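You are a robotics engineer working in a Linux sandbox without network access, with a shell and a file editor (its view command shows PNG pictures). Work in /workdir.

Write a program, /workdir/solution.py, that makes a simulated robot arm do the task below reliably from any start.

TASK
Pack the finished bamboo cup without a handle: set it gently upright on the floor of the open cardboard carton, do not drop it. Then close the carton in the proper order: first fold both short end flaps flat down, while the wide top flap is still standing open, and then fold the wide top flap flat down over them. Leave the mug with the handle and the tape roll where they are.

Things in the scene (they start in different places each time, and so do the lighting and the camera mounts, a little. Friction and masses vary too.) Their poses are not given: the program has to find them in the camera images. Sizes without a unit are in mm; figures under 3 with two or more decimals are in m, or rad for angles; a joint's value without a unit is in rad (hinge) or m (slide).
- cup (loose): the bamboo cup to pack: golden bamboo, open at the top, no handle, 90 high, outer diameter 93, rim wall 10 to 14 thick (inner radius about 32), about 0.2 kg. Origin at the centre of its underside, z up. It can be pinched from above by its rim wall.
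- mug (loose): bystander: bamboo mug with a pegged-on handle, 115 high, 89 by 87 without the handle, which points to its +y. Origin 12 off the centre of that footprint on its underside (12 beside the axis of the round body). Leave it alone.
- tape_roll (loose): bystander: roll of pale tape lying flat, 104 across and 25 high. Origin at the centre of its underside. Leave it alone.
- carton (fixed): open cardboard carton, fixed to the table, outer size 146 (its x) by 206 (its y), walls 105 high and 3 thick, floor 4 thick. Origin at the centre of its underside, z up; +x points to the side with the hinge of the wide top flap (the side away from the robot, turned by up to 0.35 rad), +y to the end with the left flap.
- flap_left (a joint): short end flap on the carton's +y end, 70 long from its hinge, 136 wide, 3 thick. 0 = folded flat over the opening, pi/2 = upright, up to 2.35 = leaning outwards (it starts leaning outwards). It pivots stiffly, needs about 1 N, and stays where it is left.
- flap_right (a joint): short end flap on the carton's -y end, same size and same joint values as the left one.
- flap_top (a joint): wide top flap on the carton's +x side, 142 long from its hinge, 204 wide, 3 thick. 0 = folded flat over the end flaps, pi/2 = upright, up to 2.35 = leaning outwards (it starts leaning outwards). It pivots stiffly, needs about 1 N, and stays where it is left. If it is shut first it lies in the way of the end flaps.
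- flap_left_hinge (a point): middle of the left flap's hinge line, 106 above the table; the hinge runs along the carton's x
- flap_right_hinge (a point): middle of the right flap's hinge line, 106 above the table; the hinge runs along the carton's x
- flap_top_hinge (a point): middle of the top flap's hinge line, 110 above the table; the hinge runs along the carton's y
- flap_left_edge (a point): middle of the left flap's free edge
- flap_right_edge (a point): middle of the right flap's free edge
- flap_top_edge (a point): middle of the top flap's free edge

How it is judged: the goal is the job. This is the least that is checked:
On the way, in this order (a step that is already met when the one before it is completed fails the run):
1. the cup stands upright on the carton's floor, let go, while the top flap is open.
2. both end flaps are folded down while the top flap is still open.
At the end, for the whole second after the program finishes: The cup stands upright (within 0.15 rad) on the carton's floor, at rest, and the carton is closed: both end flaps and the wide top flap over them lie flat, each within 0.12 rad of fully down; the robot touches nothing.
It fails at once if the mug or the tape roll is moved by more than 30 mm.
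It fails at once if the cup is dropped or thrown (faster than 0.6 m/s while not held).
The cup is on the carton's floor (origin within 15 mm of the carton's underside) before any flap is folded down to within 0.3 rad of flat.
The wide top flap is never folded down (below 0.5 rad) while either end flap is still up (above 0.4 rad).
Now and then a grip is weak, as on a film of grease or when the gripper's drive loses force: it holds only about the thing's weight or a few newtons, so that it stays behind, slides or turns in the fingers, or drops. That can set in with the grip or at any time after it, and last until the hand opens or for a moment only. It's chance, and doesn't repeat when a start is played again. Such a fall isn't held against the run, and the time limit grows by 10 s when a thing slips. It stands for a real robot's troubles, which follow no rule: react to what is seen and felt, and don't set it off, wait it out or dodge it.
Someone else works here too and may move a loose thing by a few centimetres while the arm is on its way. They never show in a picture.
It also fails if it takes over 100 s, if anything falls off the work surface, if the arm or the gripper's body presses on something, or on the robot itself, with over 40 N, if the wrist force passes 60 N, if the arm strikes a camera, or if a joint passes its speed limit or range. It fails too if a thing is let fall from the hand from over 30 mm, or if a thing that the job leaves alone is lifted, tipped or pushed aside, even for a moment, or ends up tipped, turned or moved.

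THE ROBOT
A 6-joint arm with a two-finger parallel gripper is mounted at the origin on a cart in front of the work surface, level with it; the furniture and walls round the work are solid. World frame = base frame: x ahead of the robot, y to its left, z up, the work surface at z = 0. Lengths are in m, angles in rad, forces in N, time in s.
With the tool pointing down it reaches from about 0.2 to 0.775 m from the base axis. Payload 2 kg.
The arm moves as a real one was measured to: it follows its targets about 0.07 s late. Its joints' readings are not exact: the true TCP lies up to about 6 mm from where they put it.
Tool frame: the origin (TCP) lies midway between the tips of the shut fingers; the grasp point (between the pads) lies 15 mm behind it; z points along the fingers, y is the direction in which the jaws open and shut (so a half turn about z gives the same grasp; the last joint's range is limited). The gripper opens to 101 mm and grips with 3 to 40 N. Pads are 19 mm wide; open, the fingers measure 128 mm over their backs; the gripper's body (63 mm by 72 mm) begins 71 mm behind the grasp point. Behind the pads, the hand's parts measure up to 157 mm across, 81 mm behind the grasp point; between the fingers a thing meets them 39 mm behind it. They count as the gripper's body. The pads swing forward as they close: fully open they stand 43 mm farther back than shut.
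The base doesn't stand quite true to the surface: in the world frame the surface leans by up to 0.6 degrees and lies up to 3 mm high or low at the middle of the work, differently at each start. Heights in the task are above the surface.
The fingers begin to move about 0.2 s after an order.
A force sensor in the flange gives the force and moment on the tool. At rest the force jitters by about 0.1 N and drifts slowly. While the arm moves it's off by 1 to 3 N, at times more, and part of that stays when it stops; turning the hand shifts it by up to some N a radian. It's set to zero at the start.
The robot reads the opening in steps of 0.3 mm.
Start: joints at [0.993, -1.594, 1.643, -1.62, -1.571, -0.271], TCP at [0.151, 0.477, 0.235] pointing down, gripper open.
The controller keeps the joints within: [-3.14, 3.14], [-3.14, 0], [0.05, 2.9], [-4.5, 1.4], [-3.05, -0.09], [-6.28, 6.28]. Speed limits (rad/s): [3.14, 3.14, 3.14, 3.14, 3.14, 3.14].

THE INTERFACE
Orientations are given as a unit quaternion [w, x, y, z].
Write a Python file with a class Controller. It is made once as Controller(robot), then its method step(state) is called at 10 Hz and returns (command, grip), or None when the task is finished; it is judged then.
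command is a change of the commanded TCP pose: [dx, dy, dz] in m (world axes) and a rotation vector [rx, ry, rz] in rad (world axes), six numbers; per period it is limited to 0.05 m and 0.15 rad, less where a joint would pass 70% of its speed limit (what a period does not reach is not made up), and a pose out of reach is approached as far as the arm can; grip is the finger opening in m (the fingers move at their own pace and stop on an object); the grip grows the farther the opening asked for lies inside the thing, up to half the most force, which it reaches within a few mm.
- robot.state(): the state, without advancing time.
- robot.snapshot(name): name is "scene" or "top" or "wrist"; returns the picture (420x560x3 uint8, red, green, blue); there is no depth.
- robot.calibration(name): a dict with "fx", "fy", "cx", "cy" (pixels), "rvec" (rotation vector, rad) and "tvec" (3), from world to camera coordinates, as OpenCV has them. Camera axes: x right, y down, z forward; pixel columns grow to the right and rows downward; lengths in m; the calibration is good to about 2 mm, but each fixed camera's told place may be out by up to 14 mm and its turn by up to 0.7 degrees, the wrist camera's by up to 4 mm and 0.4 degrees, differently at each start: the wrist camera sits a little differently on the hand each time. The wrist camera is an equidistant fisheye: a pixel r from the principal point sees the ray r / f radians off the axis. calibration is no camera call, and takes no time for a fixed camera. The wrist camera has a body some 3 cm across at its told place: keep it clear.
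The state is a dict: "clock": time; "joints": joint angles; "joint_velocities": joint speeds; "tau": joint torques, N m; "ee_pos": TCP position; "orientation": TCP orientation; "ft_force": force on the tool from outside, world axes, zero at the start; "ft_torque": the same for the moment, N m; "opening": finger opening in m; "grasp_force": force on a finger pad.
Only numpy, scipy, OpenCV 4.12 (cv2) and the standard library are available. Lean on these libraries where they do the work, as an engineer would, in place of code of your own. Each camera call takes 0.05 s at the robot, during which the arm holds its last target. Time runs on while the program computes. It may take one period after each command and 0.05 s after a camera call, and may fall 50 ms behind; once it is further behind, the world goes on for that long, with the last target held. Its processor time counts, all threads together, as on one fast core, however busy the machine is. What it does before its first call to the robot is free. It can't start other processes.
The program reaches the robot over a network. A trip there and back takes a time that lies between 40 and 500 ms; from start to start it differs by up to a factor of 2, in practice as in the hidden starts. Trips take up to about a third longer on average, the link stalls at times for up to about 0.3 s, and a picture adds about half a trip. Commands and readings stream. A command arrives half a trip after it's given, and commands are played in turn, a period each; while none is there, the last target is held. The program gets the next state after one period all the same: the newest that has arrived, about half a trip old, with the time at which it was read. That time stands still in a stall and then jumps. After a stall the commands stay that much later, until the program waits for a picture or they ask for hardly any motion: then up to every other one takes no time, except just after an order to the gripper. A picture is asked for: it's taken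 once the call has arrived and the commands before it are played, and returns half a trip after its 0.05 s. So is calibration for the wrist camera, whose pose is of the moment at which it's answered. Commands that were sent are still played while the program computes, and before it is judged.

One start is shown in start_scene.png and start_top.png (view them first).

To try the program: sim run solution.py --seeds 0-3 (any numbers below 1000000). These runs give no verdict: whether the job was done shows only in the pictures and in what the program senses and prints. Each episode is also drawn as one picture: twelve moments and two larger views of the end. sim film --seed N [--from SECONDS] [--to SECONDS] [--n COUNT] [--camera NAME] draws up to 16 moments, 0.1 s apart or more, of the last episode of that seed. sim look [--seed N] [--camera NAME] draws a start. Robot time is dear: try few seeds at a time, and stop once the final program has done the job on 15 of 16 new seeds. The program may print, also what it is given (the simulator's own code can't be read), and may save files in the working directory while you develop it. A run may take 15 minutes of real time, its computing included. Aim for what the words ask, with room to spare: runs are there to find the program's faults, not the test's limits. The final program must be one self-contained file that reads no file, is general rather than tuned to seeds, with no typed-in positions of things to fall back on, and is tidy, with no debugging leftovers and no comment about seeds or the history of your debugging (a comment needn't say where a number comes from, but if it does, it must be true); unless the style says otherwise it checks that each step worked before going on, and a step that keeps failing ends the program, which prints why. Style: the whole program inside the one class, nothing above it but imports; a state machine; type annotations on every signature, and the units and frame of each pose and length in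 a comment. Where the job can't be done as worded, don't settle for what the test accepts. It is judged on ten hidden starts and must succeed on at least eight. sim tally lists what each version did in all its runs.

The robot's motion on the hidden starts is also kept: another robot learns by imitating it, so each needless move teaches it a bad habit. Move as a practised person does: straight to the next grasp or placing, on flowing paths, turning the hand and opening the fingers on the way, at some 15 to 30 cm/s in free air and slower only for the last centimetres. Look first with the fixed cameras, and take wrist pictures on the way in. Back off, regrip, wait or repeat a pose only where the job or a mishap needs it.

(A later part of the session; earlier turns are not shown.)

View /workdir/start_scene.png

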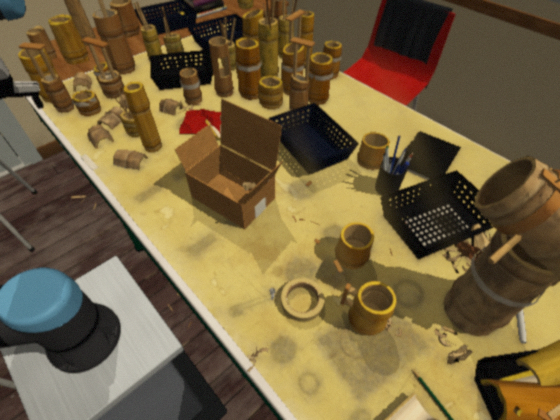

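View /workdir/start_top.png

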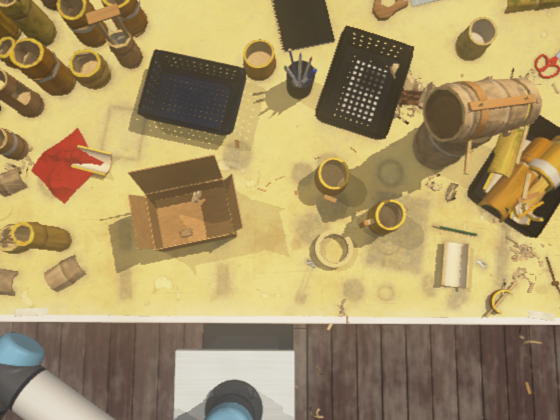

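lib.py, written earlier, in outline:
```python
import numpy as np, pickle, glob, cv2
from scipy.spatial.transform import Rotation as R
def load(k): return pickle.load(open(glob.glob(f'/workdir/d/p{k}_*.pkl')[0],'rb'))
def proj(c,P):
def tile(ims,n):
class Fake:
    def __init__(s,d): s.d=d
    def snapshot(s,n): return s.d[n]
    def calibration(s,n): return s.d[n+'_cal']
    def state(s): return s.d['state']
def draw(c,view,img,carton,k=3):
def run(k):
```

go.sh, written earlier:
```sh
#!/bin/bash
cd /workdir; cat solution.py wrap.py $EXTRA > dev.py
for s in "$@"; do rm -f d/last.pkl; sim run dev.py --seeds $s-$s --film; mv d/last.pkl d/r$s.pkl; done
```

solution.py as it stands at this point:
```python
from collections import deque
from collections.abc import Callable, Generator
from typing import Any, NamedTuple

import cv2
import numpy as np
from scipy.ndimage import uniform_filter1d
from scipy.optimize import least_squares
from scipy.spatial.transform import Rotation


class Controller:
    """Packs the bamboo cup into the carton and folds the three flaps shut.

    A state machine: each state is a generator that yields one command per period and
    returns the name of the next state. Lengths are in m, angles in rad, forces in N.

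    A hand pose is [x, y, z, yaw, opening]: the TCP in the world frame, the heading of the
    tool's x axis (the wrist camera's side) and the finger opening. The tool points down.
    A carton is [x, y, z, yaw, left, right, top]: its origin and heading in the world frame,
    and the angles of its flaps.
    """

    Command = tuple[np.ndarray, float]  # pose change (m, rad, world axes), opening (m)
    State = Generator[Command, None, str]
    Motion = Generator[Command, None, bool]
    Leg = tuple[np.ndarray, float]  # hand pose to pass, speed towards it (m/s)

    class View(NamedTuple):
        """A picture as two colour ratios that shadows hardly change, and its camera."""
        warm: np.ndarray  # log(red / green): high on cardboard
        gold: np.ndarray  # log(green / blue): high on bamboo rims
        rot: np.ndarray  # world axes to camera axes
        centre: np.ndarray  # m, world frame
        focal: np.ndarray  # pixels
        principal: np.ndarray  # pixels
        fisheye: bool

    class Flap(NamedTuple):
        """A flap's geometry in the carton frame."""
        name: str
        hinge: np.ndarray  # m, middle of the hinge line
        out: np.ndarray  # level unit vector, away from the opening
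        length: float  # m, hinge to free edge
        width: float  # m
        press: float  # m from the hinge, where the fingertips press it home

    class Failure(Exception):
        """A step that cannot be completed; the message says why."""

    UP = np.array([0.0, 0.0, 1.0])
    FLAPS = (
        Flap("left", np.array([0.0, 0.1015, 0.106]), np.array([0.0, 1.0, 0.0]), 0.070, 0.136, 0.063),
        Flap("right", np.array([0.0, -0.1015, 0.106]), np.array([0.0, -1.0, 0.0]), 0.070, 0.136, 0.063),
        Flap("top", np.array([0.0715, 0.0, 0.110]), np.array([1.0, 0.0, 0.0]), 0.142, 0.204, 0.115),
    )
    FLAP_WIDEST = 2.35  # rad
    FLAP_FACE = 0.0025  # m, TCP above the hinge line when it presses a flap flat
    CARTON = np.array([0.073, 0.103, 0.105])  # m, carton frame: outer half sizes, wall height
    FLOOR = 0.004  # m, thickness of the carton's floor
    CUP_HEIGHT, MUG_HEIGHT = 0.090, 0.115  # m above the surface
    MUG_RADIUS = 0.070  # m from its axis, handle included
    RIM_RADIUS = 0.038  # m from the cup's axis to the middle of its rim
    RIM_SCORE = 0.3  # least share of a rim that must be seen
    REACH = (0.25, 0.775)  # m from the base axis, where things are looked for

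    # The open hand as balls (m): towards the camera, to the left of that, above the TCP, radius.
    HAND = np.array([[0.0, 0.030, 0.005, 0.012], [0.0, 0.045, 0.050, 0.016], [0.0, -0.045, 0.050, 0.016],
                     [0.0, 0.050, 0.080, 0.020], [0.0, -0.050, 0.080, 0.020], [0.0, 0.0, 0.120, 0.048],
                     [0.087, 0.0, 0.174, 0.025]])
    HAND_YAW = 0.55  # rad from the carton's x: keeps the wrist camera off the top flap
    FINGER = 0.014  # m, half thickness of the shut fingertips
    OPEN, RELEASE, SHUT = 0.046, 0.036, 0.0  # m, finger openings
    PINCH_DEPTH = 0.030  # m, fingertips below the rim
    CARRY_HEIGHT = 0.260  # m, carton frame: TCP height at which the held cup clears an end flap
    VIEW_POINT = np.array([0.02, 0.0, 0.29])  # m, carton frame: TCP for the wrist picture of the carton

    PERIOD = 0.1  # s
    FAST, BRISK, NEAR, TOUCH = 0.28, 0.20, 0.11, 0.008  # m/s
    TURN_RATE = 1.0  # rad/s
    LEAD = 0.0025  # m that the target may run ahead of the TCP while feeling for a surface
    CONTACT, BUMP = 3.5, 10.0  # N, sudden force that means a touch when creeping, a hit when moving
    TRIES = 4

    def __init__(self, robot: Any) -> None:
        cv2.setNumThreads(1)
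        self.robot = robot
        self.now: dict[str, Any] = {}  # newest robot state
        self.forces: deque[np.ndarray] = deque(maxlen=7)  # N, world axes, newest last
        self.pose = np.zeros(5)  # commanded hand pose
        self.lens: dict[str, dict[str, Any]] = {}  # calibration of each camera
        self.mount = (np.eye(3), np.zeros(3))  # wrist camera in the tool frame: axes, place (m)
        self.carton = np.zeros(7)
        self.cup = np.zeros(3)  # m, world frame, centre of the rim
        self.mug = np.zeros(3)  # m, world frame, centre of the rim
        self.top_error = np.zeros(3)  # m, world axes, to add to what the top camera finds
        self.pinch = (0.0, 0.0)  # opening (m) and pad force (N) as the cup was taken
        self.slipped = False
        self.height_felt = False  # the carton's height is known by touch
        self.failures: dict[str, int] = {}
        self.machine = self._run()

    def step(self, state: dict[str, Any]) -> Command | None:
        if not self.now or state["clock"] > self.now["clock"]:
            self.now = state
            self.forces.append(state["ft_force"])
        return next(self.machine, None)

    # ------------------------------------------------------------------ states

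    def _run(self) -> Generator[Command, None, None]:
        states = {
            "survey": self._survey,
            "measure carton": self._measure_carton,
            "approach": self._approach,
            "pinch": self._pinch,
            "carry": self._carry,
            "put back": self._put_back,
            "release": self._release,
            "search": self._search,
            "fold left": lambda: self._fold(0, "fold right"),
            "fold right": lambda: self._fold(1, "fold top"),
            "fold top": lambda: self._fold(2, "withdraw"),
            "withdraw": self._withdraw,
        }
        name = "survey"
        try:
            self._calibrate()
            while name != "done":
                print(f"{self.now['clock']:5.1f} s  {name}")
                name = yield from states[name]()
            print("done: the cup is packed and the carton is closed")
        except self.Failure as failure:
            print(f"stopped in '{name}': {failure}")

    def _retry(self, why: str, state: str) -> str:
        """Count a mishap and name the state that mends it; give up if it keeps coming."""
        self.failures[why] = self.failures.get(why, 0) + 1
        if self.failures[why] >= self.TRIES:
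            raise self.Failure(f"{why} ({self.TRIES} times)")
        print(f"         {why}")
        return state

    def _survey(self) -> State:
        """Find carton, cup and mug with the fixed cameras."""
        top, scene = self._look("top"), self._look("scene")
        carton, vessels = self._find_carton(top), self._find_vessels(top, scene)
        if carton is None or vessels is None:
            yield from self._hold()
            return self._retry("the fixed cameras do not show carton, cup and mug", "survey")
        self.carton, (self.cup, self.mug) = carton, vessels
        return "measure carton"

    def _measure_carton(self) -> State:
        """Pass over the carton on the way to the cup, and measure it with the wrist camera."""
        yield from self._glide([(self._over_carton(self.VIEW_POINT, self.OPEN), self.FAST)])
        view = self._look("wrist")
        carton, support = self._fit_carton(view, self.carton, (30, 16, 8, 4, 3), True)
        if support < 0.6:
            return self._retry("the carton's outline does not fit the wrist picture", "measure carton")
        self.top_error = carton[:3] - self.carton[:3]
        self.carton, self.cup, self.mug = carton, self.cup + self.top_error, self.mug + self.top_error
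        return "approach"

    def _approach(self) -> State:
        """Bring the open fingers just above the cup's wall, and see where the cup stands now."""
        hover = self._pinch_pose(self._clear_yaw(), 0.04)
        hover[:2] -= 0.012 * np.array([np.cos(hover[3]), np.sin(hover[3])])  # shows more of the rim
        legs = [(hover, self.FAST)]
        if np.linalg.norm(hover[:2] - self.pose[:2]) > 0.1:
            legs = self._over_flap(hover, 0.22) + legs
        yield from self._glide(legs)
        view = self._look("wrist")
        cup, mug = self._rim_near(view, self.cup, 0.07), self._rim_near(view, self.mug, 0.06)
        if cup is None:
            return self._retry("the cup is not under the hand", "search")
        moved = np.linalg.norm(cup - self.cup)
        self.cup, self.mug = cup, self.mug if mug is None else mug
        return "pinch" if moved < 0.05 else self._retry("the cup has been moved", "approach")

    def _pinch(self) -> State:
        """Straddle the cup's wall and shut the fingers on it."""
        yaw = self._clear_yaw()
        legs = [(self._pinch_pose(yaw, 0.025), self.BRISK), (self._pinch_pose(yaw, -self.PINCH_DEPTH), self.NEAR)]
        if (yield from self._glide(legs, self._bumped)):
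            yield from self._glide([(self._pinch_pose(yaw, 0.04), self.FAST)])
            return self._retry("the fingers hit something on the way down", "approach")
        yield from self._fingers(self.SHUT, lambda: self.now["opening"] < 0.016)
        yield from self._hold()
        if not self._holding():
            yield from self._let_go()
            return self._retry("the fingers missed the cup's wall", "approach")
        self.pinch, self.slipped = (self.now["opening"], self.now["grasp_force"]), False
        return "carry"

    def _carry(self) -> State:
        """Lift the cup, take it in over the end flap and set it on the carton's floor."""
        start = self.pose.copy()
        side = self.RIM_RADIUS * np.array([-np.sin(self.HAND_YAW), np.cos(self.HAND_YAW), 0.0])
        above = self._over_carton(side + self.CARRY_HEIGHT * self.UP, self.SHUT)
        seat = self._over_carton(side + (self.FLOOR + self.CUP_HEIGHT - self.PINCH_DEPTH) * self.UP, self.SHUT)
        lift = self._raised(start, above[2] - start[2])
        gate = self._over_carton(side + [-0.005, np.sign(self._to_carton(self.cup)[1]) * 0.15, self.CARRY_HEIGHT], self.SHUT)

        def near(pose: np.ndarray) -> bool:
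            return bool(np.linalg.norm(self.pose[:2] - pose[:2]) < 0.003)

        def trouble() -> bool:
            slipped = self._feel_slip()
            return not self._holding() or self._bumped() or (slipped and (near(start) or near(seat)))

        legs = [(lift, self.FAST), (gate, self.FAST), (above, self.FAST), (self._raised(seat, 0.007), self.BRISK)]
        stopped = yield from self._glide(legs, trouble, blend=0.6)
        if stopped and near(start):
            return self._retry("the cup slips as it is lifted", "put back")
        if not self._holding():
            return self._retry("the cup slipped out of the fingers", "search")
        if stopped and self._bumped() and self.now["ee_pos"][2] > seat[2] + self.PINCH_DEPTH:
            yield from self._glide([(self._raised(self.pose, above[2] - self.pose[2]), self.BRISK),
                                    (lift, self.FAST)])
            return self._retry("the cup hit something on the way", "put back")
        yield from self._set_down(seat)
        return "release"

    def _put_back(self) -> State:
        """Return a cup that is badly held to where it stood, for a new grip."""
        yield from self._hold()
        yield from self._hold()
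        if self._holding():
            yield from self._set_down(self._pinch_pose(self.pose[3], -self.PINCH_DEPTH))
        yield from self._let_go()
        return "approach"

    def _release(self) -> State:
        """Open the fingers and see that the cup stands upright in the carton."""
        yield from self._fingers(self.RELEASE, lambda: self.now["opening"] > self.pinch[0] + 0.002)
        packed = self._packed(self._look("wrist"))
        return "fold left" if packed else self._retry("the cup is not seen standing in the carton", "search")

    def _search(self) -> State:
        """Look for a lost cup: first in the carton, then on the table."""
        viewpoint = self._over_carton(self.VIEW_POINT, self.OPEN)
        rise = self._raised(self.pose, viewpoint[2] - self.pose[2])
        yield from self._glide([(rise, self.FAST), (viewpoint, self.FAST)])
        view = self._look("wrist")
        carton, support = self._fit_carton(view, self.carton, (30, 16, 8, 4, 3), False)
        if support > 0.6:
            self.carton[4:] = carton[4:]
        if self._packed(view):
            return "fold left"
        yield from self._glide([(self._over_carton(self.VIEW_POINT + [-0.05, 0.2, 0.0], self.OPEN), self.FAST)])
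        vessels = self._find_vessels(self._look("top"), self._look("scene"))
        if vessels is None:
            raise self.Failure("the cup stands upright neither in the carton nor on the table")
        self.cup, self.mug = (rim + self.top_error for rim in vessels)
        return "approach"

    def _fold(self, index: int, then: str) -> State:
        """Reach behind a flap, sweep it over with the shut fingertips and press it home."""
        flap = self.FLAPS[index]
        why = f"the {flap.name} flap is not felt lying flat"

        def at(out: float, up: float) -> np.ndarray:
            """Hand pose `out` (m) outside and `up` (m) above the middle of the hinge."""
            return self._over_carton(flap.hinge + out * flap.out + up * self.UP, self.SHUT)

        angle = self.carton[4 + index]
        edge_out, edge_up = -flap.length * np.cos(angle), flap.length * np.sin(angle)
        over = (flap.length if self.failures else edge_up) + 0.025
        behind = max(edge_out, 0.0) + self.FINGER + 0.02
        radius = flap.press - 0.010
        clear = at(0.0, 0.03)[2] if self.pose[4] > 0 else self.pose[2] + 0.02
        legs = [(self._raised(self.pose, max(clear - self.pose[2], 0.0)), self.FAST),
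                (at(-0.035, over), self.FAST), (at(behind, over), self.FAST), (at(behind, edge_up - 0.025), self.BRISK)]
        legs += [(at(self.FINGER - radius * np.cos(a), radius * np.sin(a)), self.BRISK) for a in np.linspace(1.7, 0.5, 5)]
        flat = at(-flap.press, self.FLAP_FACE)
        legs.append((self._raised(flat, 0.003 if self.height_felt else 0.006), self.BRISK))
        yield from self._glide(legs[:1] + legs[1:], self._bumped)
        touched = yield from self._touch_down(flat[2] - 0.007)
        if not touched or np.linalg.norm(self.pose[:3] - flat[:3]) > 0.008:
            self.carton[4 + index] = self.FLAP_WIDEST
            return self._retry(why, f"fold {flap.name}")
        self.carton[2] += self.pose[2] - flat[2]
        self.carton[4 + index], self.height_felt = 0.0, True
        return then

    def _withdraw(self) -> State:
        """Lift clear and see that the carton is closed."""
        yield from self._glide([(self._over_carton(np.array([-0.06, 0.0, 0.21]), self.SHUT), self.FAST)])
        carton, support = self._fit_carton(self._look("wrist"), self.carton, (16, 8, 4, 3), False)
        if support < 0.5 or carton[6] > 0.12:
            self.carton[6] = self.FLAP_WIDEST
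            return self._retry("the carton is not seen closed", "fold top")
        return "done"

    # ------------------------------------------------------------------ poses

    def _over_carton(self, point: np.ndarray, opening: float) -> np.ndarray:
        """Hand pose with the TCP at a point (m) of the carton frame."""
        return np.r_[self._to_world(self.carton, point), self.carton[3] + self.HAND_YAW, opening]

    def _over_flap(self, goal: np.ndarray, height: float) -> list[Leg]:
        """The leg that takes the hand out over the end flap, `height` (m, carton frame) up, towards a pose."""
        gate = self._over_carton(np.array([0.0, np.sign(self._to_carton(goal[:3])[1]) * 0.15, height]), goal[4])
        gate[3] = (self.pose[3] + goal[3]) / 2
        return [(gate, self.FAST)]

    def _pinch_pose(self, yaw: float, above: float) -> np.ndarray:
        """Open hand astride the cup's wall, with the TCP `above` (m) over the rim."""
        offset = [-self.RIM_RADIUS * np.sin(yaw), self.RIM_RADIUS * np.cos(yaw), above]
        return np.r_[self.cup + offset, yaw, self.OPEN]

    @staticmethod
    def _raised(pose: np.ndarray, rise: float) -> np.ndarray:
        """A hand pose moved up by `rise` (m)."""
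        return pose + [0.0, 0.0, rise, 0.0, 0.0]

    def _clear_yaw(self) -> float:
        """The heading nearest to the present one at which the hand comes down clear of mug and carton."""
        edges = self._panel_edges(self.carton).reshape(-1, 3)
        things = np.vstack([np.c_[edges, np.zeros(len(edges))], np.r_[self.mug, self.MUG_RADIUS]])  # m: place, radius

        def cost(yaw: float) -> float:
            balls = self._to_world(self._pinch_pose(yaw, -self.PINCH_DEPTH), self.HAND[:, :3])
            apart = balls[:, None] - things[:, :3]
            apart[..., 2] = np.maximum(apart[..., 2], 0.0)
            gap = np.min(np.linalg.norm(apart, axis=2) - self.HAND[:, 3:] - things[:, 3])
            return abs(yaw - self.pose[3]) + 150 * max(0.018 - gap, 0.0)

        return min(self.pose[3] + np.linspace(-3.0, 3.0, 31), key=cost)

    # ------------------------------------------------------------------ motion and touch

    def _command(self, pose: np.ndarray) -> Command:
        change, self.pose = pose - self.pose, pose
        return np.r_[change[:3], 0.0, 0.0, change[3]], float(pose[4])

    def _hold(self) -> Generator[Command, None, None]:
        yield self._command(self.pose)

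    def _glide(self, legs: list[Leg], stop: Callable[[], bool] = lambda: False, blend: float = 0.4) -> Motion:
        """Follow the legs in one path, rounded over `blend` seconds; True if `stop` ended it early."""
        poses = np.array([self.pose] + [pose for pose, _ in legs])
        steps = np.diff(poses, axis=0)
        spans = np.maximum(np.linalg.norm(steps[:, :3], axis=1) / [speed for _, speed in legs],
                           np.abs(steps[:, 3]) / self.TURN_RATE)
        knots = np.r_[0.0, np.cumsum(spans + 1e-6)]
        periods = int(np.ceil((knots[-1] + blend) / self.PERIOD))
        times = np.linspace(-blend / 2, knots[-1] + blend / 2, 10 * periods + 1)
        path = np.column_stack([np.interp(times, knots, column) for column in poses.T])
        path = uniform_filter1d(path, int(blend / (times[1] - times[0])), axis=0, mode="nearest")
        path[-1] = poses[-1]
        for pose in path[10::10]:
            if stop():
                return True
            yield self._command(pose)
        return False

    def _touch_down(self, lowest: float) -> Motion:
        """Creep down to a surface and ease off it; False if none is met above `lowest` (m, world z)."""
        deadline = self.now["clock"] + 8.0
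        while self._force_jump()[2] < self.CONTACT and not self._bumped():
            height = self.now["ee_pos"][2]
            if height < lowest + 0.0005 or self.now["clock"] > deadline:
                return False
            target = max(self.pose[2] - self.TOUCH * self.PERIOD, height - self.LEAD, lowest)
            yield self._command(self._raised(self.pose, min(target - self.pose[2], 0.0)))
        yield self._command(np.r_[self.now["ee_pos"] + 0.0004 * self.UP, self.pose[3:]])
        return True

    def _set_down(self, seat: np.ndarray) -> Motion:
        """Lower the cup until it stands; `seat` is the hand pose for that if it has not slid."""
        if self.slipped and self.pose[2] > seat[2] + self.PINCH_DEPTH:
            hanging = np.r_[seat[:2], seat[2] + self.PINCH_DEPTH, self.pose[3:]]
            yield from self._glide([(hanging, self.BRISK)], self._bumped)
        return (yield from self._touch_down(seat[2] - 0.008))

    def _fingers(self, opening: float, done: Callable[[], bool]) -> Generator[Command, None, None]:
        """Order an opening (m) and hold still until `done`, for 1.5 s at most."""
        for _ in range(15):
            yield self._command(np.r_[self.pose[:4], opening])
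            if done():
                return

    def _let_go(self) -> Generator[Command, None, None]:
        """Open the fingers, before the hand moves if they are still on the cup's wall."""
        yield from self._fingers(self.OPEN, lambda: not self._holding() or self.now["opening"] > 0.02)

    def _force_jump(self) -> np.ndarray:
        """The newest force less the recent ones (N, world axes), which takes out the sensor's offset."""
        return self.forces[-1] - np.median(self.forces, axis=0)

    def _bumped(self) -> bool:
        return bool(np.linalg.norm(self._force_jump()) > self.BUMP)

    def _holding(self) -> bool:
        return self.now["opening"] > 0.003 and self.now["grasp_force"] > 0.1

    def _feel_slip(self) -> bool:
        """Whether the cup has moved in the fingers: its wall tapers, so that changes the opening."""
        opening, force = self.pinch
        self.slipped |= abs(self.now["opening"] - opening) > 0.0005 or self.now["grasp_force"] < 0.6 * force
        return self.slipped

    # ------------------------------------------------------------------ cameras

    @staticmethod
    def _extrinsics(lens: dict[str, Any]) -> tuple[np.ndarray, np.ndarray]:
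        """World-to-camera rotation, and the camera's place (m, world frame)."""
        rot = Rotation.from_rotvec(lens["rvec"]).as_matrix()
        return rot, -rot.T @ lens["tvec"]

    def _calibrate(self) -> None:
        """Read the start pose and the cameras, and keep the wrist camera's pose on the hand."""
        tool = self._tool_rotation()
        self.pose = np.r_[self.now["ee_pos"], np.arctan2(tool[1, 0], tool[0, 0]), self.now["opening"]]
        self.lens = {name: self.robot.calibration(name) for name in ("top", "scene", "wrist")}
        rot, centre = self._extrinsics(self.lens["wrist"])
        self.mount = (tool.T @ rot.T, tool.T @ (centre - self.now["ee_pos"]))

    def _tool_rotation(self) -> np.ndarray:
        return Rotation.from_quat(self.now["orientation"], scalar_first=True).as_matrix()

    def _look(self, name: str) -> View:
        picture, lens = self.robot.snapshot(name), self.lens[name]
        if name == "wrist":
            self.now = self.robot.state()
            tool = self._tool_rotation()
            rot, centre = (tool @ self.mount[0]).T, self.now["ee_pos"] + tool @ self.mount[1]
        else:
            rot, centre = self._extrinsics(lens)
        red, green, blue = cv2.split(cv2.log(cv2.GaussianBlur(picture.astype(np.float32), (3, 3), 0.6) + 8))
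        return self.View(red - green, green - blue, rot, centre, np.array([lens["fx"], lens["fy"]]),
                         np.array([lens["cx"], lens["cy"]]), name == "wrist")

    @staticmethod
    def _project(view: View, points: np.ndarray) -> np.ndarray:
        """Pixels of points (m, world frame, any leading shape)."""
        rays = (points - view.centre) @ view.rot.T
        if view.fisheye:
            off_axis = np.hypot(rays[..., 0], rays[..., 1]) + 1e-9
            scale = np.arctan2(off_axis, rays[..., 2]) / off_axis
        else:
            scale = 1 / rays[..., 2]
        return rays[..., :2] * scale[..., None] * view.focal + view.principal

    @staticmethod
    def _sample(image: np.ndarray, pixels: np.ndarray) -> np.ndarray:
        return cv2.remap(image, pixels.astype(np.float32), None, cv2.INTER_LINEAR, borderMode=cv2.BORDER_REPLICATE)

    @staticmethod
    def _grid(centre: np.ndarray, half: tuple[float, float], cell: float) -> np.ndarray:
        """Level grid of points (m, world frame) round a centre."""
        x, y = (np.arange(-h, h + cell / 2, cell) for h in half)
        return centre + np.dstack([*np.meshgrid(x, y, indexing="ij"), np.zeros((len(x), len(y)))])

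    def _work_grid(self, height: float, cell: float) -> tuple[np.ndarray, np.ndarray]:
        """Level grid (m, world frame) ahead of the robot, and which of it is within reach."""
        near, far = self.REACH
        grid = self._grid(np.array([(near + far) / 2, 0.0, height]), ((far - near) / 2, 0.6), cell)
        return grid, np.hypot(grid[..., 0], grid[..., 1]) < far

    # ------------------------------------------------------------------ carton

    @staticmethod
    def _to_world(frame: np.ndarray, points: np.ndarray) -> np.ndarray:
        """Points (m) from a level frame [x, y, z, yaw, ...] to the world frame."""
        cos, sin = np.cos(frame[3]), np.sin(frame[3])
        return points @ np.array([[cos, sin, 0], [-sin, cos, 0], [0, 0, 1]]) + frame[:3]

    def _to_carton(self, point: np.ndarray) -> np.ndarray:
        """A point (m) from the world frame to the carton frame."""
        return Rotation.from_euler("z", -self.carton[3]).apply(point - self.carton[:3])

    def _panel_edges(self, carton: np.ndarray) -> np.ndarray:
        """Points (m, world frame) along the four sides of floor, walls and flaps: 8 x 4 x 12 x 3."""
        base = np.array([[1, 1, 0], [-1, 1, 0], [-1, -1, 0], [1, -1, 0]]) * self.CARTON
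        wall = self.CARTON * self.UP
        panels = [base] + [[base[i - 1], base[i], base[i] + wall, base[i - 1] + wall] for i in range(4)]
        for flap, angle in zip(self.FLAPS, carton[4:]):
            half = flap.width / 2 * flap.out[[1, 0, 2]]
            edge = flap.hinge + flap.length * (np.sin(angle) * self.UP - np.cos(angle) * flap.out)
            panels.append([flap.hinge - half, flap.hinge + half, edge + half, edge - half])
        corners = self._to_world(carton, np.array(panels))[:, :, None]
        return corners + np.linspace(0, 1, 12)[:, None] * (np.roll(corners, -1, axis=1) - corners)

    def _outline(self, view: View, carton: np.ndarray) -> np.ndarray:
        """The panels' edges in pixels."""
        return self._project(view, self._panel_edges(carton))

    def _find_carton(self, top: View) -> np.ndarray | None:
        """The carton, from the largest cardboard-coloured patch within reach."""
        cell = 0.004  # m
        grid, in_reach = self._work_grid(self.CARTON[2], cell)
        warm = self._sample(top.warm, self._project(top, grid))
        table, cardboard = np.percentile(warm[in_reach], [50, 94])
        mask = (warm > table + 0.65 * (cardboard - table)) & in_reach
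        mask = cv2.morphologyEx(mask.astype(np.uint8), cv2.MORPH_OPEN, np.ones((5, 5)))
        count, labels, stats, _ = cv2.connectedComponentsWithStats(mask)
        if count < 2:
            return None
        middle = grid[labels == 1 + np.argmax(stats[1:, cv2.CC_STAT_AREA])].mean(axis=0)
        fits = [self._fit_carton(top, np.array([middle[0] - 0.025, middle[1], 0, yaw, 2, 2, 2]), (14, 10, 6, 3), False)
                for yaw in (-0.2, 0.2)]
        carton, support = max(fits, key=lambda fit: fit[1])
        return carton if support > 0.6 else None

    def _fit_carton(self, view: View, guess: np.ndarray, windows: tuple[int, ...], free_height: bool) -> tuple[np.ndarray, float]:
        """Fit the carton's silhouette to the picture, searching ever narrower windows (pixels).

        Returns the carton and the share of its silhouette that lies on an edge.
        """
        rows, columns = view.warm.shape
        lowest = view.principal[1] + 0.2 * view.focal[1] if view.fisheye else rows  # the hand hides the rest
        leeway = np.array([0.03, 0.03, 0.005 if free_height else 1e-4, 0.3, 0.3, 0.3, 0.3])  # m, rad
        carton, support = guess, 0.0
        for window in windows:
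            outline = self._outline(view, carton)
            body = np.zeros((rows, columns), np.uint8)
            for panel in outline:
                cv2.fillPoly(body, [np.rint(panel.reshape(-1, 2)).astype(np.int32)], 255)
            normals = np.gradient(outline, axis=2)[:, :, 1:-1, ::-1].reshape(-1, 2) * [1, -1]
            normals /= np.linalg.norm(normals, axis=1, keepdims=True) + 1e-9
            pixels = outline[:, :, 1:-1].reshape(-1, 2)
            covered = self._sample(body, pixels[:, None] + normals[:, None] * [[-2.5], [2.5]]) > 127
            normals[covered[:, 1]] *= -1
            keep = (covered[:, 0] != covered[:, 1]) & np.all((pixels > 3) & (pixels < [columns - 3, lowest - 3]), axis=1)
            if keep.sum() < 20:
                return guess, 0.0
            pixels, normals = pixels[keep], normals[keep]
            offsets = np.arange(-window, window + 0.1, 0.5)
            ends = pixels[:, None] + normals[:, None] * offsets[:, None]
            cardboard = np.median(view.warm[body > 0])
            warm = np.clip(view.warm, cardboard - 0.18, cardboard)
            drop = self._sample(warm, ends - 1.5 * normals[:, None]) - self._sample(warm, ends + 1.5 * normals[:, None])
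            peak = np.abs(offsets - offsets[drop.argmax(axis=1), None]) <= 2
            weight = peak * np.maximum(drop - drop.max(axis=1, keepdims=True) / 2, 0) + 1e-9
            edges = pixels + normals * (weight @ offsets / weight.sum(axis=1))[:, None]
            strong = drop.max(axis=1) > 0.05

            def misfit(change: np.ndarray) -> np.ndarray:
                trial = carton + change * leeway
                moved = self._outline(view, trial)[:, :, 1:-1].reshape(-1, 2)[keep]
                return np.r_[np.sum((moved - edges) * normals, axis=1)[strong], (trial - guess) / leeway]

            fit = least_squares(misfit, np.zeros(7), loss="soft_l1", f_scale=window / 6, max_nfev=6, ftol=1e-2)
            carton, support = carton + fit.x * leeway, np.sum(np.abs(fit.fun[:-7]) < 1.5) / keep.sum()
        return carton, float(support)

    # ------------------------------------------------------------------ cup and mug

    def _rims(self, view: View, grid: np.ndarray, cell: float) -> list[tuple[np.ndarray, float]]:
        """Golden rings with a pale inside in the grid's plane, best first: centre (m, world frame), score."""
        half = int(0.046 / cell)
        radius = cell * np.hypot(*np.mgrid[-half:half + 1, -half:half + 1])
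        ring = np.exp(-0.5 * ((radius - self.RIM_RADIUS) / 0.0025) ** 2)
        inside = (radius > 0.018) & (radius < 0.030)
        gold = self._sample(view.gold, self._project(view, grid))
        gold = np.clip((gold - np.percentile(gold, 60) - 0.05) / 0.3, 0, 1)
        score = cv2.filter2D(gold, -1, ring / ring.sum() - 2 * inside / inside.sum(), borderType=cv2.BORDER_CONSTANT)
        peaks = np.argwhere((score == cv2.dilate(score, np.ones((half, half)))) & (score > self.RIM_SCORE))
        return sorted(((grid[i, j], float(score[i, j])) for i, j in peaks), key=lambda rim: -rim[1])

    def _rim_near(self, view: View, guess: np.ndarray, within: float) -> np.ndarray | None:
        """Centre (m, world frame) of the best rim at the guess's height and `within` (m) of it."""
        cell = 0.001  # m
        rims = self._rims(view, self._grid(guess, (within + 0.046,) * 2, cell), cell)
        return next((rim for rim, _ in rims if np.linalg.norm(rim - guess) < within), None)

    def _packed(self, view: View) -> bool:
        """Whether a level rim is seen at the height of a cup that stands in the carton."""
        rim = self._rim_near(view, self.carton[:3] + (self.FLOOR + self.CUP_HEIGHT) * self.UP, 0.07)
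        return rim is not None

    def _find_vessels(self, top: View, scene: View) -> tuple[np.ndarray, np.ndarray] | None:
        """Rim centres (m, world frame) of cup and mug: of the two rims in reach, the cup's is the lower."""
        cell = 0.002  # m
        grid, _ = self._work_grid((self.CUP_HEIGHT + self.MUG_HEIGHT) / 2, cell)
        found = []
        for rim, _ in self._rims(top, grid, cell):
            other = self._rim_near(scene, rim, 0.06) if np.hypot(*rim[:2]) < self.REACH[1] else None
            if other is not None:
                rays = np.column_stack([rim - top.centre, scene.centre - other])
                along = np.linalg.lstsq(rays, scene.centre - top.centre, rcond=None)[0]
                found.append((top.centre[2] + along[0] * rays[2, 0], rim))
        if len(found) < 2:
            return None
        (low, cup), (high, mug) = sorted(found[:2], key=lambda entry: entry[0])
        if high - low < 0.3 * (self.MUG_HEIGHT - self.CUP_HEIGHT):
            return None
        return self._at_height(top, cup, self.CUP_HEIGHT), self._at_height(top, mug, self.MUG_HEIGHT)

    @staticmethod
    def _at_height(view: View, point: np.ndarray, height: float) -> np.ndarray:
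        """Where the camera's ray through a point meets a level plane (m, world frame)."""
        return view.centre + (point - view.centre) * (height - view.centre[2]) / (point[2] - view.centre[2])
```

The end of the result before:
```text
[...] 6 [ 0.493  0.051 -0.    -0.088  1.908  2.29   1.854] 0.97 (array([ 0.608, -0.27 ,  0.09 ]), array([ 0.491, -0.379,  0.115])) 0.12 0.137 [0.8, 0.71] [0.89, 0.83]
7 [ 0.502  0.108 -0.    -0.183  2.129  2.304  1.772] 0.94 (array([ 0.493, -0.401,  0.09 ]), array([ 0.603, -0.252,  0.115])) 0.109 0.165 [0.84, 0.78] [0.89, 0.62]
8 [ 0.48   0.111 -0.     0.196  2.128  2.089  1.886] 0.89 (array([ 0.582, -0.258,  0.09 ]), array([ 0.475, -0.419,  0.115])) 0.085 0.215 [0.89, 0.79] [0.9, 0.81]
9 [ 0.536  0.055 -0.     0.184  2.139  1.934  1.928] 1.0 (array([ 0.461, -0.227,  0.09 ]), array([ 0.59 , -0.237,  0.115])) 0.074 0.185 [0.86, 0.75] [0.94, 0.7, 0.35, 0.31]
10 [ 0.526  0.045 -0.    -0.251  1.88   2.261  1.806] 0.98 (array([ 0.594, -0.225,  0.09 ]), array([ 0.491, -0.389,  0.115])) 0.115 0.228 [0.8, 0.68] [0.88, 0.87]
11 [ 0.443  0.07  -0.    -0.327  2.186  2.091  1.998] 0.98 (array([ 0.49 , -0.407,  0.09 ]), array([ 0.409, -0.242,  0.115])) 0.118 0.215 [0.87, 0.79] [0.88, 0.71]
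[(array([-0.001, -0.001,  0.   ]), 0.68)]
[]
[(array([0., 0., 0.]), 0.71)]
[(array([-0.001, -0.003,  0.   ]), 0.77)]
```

```bash
cd /workdir; mkdir -p looks; for s in $(seq 100 139); do f=$(sim look --seed $s --camera top | awk '{print $2}'); mv $f looks/t$s.png; done; cat > t4.py <<'E'
from lib import *; import time
from solution import Controller
np.set_printoptions(precision=3,suppress=True)
ims=[];res=[]
for k in list(range(12))+list(range(100,140)):
    d=load(k if k<100 else 3)
    if k>=100: d['top']=cv2.imread(f'looks/t{k}.png')[...,::-1].copy()
    c=Controller(Fake(d));c.lens={n:d[n+'_cal'] for n in('top','scene','wrist')}
    top=c._look('top');ca=c._find_carton(top)
    g,_=c._work_grid(.1025,.002);rims=[(r,s) for r,s in c._rims(top,g,.002) if np.hypot(*r[:2])<.775]
    if ca is None: print(k,'NONE');ims.append((0,d['top'][40:380,50:490,::-1][:340,:440]));continue
    sup=c._fit_carton(top,ca,(3,),False)[1]
    print(k,ca,round(sup,2),[round(s,2) for _,s in rims])
    im=draw(c,top,d['top'],ca,2)[230:570,200:640].copy();cv2.putText(im,str(k),(5,20),0,.7,(0,0,255),2)
    ims.append((sup,im))
ims.sort(key=lambda a:a[0])
cv2.imwrite('m.png',tile([i for _,i in ims[:12]],4))
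E
python3 t4.py
```

View /workdir/m.png

```text
0 [ 0.509  0.044 -0.    -0.337  2.143  1.931  1.847] 0.86 [0.84, 0.79]
1 [ 0.483  0.131 -0.     0.315  1.902  1.917  1.931] 0.99 [0.85, 0.69]
2 [ 0.482  0.051 -0.    -0.281  2.215  2.012  1.783] 0.96 [0.85, 0.77]
3 [ 0.456  0.032 -0.     0.06   2.147  2.158  1.803] 1.0 [0.84, 0.77]
4 [ 0.517  0.066 -0.    -0.279  2.42   1.762  1.871] 0.78 [0.88, 0.73]
5 [ 0.516  0.1   -0.    -0.175  1.978  2.152  1.726] 0.83 [0.86, 0.73]
6 [ 0.493  0.051 -0.    -0.088  1.908  2.29   1.854] 0.97 [0.8, 0.71]
7 [ 0.502  0.108 -0.    -0.183  2.129  2.304  1.772] 0.94 [0.84, 0.78]
8 [ 0.48   0.111 -0.     0.196  2.128  2.089  1.886] 0.89 [0.89, 0.79]
9 [ 0.536  0.055 -0.     0.184  2.139  1.934  1.928] 1.0 [0.86, 0.75]
10 [ 0.526  0.045 -0.    -0.251  1.88   2.261  1.806] 0.98 [0.8, 0.68]
11 [ 0.443  0.07  -0.    -0.327  2.186  2.091  1.998] 0.98 [0.87, 0.79]
100 [ 0.508  0.089  0.    -0.322  2.18   2.16   1.912] 0.8 [0.76, 0.66]
101 [ 0.514  0.057 -0.     0.03   1.994  2.135  1.829] 0.93 [0.84, 0.67]
102 [ 0.458  0.056 -0.    -0.123  2.107  2.177  1.976] 0.98 [0.76, 0.72]
103 [ 0.455  0.05  -0.     0.236  2.266  2.115  1.792] 0.89 [0.88, 0.77]
104 [ 0.518  0.078  0.    -0.266  1.975  2.236  1.92 ] 0.92 [0.83, 0.82]
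105 [ 0.5    0.1   -0.     0.019  2.05   2.104  1.936] 0.92 [0.85, 0.79]
106 [ 0.512  0.041  0.    -0.051  2.032  2.089  1.98 ] 0.89 [0.87, 0.79]
107 [ 0.486  0.056 -0.     0.17   1.953  1.826  1.99 ] 0.98 [0.86, 0.78]
108 [ 0.522  0.067 -0.    -0.145  2.176  2.283  1.771] 0.94 [0.85, 0.82]
109 [ 0.471  0.097  0.    -0.136  1.948  2.025  1.964] 0.88 [0.83, 0.8]
110 [ 0.508  0.071 -0.    -0.04   2.176  2.17   1.863] 0.97 [0.86, 0.77]
111 [0.439 0.016 0.    0.13  2.203 2.17  1.782] 0.97 [0.85, 0.8]
112 [ 0.435  0.083 -0.    -0.329  2.313  2.175  1.779] 0.99 [0.86, 0.79]
113 [ 0.465  0.033 -0.     0.033  2.199  1.906  1.949] 0.94 [0.78, 0.67]
114 [ 0.505  0.028 -0.     0.114  2.242  2.04   1.87 ] 0.96 [0.88, 0.84]
115 [ 0.492  0.071 -0.     0.212  2.228  2.276  1.917] 0.65 [0.85, 0.8]
116 [ 0.452  0.129 -0.     0.28   2.181  1.888  1.956] 0.96 [0.68, 0.63]
117 [ 0.52   0.017 -0.    -0.123  1.996  1.992  1.732] 0.89 [0.86, 0.76]
118 [ 0.513  0.116 -0.    -0.229  2.09   2.205  1.907] 0.93 [0.81, 0.77]
119 [ 0.509  0.107  0.    -0.244  1.898  1.946  2.031] 0.92 [0.84, 0.75]
120 [ 0.519  0.041 -0.     0.101  1.821  1.874  1.962] 0.85 [0.89, 0.73]
121 [ 0.489  0.062 -0.     0.047  1.927  2.113  1.749] 0.93 [0.75, 0.62]
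122 [ 0.516  0.048  0.    -0.19   1.905  1.88   1.931] 0.88 [0.73, 0.68]
123 [ 0.513  0.026  0.    -0.251  2.236  2.096  1.813] 0.88 [0.87, 0.76]
124 [0.484 0.078 0.    0.182 2.187 1.806 1.769] 0.97 [0.83, 0.81]
125 [ 0.529  0.049 -0.    -0.253  1.826  2.117  1.913] 0.85 [0.76, 0.7]
126 [0.451 0.128 0.    0.342 2.252 2.078 1.926] 0.99 [0.85, 0.85]
127 [ 0.457  0.03  -0.     0.279  2.043  1.983  1.969] 1.0 [0.79, 0.76]
128 [ 0.508  0.07   0.    -0.049  1.882  1.958  1.748] 0.98 [0.85, 0.78]
129 [0.464 0.046 0.    0.234 2.026 1.948 1.96 ] 0.93 [0.86, 0.78]
130 [ 0.493  0.041 -0.    -0.053  2.006  2.21   1.95 ] 0.91 [0.85, 0.77]
131 [ 0.514  0.067 -0.    -0.286  1.806  2.037  1.822] 0.9 [0.85, 0.68]
132 [ 0.473  0.112 -0.     0.229  2.333  1.823  1.927] 0.95 [0.86, 0.71]
133 [ 0.51   0.066 -0.     0.061  1.864  2.124  1.982] 1.0 [0.82, 0.71]
134 [0.504 0.053 0.    0.198 2.079 1.84  1.944] 1.0 [0.84, 0.76]
135 [ 0.506  0.043 -0.     0.305  2.095  1.96   1.912] 0.99 [0.83, 0.77]
136 [ 0.463  0.03  -0.    -0.127  2.113  1.869  1.968] 0.83 [0.86, 0.64]
137 [ 0.52   0.04  -0.     0.097  1.97   2.313  1.898] 0.97 [0.85, 0.8]
138 [0.479 0.099 0.    0.287 2.247 2.209 1.975] 0.97 [0.72, 0.64]
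139 [ 0.46   0.07  -0.    -0.333  1.865  2.045  1.749] 0.99 [0.85, 0.79]
```

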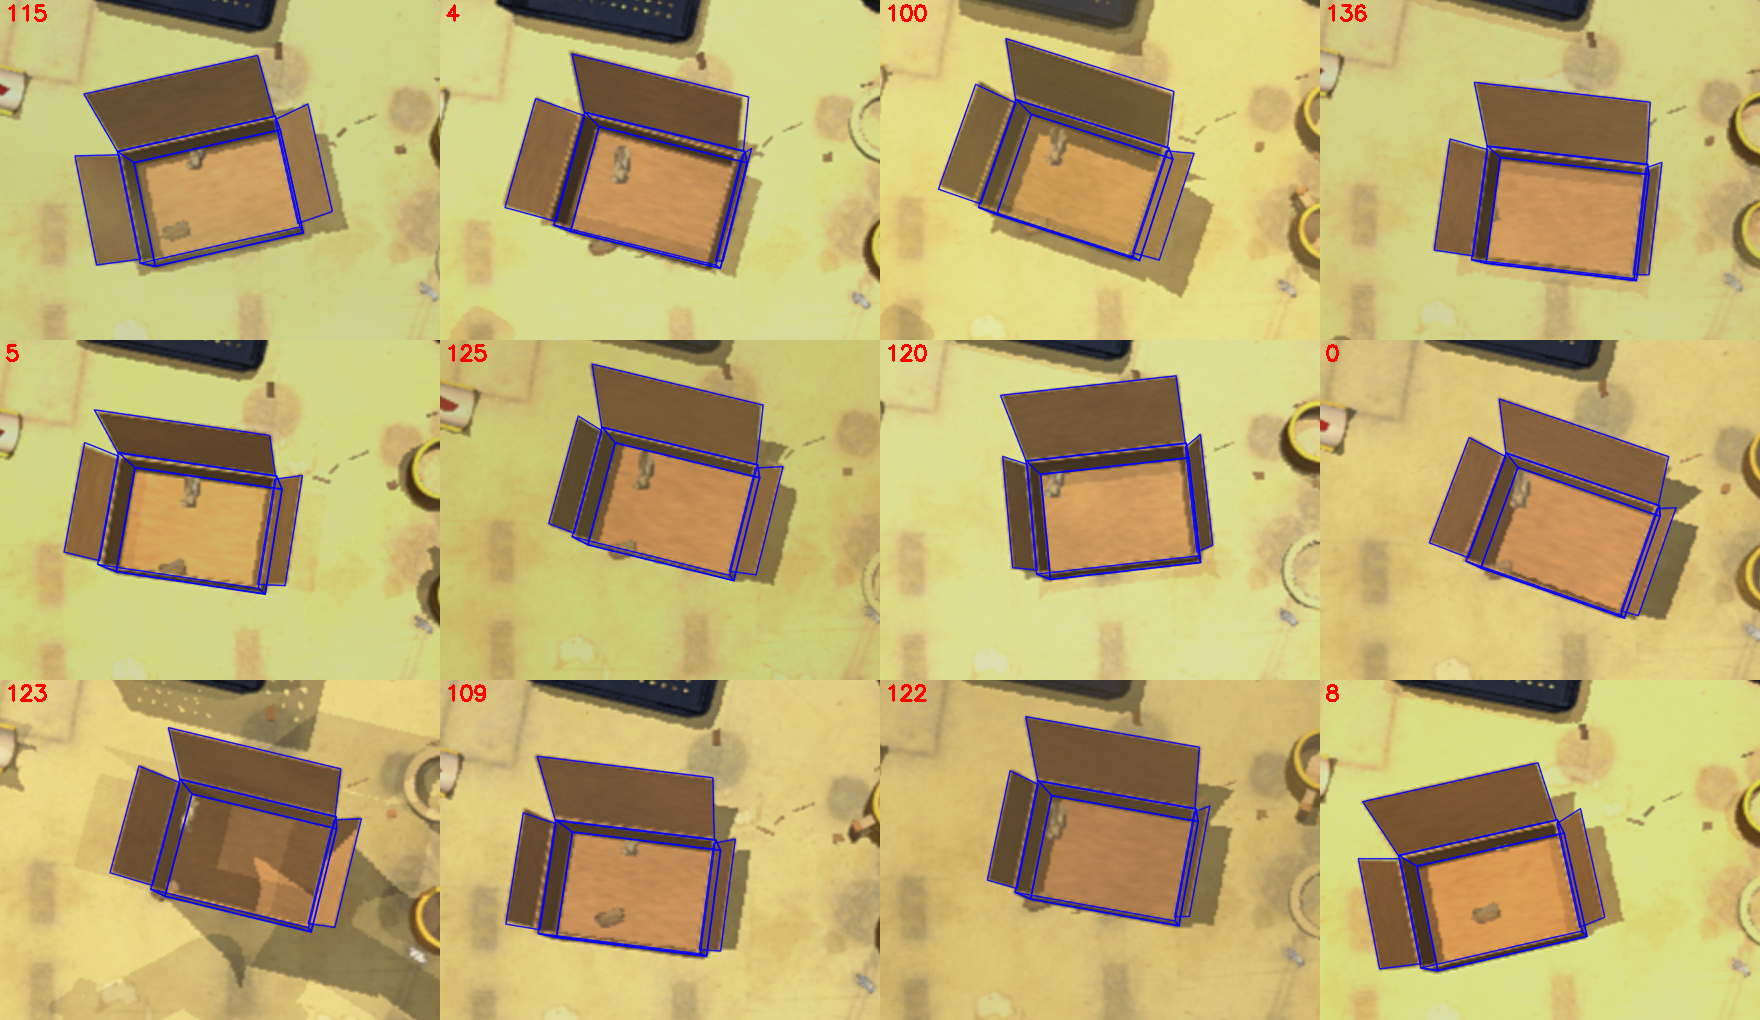

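```bash
cd /workdir; sed -i 's/return carton if support > 0.6 else None/return carton if support > 0.45 else None/' solution.py; ./go.sh 0 2 3 4
```

```text
seed 0: ran (25.83 s, 0.17 s of it while the program computed)
  peaks (forces smoothed over 0.04 s; joint_speed as a share of its limit): {'wrist_N': 18.61, 'joint_speed': 0.28}
  printed:
      0.0 s  survey
      0.0 s  measure carton
               fit [ 4.990e-01  4.100e-02  2.000e-03 -3.740e-01  2.100e+00  1.961e+00
      1.859e+00] [-0.01  -0.003  0.002 -0.037 -0.044  0.032  0.012] 0.94
      3.1 s  approach
               rims [([4.0, -2.0], 0.7)]
               rims [([54.0, 68.0], 0.42), ([70.0, -44.0], 0.34)]
      5.1 s  pinch
      6.9 s  carry
               touch True creep mm 5.6 in 1.1 s
     11.6 s  release
               rims [([-2.0, 0.0], 0.66)]
     12.0 s  fold left
               touch True creep mm 5.7 in 1.1 s
     15.4 s  fold right
               touch True creep mm 0.4 in 0.1 s
             the right flap is not felt lying flat
     15.5 s  fold right
               touch True creep mm 3.8 in 0.9 s
     19.0 s  fold top
               touch True creep mm 0.3 in 0.1 s
             the top flap is not felt lying flat
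     19.1 s  fold top
               touch True creep mm 3.1 in 0.8 s
     23.5 s  withdraw
               fit [ 0.501  0.041  0.001 -0.37   0.     0.     0.093] [0.002 0.    0.    0.004 0.    0.    0.093] 0.84
    done: the cup is packed and the carton is closed
seed 0 drawn, picture: /workdir/pics/film_16_0.png
1 run
seed 2: ran (38.72 s, 0.22 s of it while the program computed)
  peaks (forces smoothed over 0.04 s; joint_speed as a share of its limit): {'wrist_N': 33.71, 'joint_speed': 0.26}; upsets: ['cup was moved 19 mm at 4.8 s']
  printed:
      0.0 s  survey
      0.0 s  measure carton
               fit [ 0.469  0.043 -0.003 -0.325  2.173  2.008  1.787] [-0.013 -0.009 -0.003 -0.043 -0.042 -0.005  0.004] 0.89
      3.2 s  approach
               rims [([17.0, -9.0], 0.87)]
               rims [([-1.0, 6.0], 0.63)]
      5.3 s  pinch
      7.1 s  carry
             the cup slips as it is lifted
      7.3 s  put back
               touch False creep mm 16.6 in 2.2 s
     10.1 s  approach
               rims [([2.0, -2.0], 0.78)]
               rims [([-5.0, 0.0], 0.72)]
     11.1 s  pinch
     12.8 s  carry
             the cup slips as it is lifted
     13.1 s  put back
               touch False creep mm 16.7 in 2.3 s
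     16.0 s  approach
               rims [([2.0, -2.0], 0.78)]
               rims [([-0.0, 0.0], 0.68)]
     16.9 s  pinch
     18.7 s  carry
               touch True creep mm 5.5 in 1.1 s
     23.5 s  release
               rims [([2.0, -1.0], 0.72)]
     24.1 s  fold left
               touch True creep mm 4.2 in 1.1 s
     27.6 s  fold right
               touch True creep mm 0.3 in 0.1 s
             the right flap is not felt lying flat
     27.7 s  fold right
               touch True creep mm 0.3 in 0.1 s
             the right flap is not felt lying flat
     27.8 s  fold right
               touch True creep mm 3.8 in 1.1 s
     31.5 s  fold top
               touch True creep mm 0.4 in 0.1 s
             the top flap is not felt lying flat
     31.6 s  fold top
               touch True creep mm 0.3 in 0.1 s
             the top flap is not felt lying flat
     31.7 s  fold top
               touch True creep mm 3.2 in 1.0 s
     36.3 s  withdraw
               fit [ 0.47   0.043 -0.002 -0.319  0.     0.     0.092] [0.001 0.001 0.    0.006 0.    0.    0.092] 0.83
    done: the cup is packed and the carton is closed
seed 2 drawn, picture: /workdir/pics/film_17_2.png
1 run
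seed 3: ran (26.62 s, 0.1 s of it while the program computed)
  peaks (forces smoothed over 0.04 s; joint_speed as a share of its limit): {'wrist_N': 18.12, 'joint_speed': 0.27}; upsets: ['cup was moved 25 mm at 4.3 s']
  printed:
      0.0 s  survey
      0.0 s  measure carton
               fit [ 0.456  0.04  -0.004  0.022  2.144  2.199  1.811] [-0.     0.008 -0.004 -0.038 -0.003  0.04   0.009] 0.93
      3.1 s  approach
               rims [([-16.0, 21.0], 0.73)]
               rims []
      5.3 s  pinch
      7.1 s  carry
               touch True creep mm 6.4 in 1.2 s
     12.1 s  release
               rims [([4.0, 3.0], 0.72)]
     12.7 s  fold left
               touch True creep mm 6.2 in 1.2 s
     16.2 s  fold right
               touch True creep mm 0.4 in 0.1 s
             the right flap is not felt lying flat
     16.3 s  fold right
               touch True creep mm 3.1 in 0.8 s
     19.7 s  fold top
               touch True creep mm 0.4 in 0.1 s
             the top flap is not felt lying flat
     19.8 s  fold top
               touch True creep mm 3.9 in 0.9 s
     24.3 s  withdraw
               fit [ 0.458  0.041 -0.005  0.028  0.     0.     0.11 ] [0.002 0.001 0.    0.006 0.    0.    0.11 ] 0.76
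    done: the cup is packed and the carton is closed
seed 3 drawn, picture: /workdir/pics/film_18_3.png
1 run
seed 4: ran (27.39 s, 0.43 s of it while the program computed)
  peaks (forces smoothed over 0.04 s; joint_speed as a share of its limit): {'wrist_N': 18.47, 'joint_speed': 0.31}
  printed:
      0.0 s  survey
      0.0 s  measure carton
               fit [ 0.526  0.067 -0.006 -0.326  2.309  1.923  1.919] [ 0.01   0.002 -0.006 -0.048 -0.115  0.164  0.048] 0.85
      3.5 s  approach
               rims [([-1.0, -13.0], 0.73)]
               rims [([-1.0, -19.0], 0.69)]
      5.5 s  pinch
      7.3 s  carry
               touch True creep mm 8.0 in 1.4 s
     12.2 s  release
               rims [([2.0, 0.0], 0.7)]
     12.7 s  fold left
               touch True creep mm 4.1 in 0.1 s
             the left flap is not felt lying flat
     14.5 s  fold left
               touch True creep mm -1.1 in 0.2 s
     17.1 s  fold right
               touch True creep mm -0.0 in 0.1 s
             the right flap is not felt lying flat
     17.2 s  fold right
               touch True creep mm 2.9 in 0.8 s
     20.6 s  fold top
               touch True creep mm 0.3 in 0.1 s
             the top flap is not felt lying flat
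     20.7 s  fold top
               touch True creep mm 3.2 in 0.8 s
     25.1 s  withdraw
               fit [ 0.527  0.067  0.001 -0.323  0.     0.     0.024] [ 0.001 -0.     0.     0.004  0.     0.     0.024] 0.91
    done: the cup is packed and the carton is closed
seed 4 drawn, picture: /workdir/pics/film_19_4.png
1 run
```

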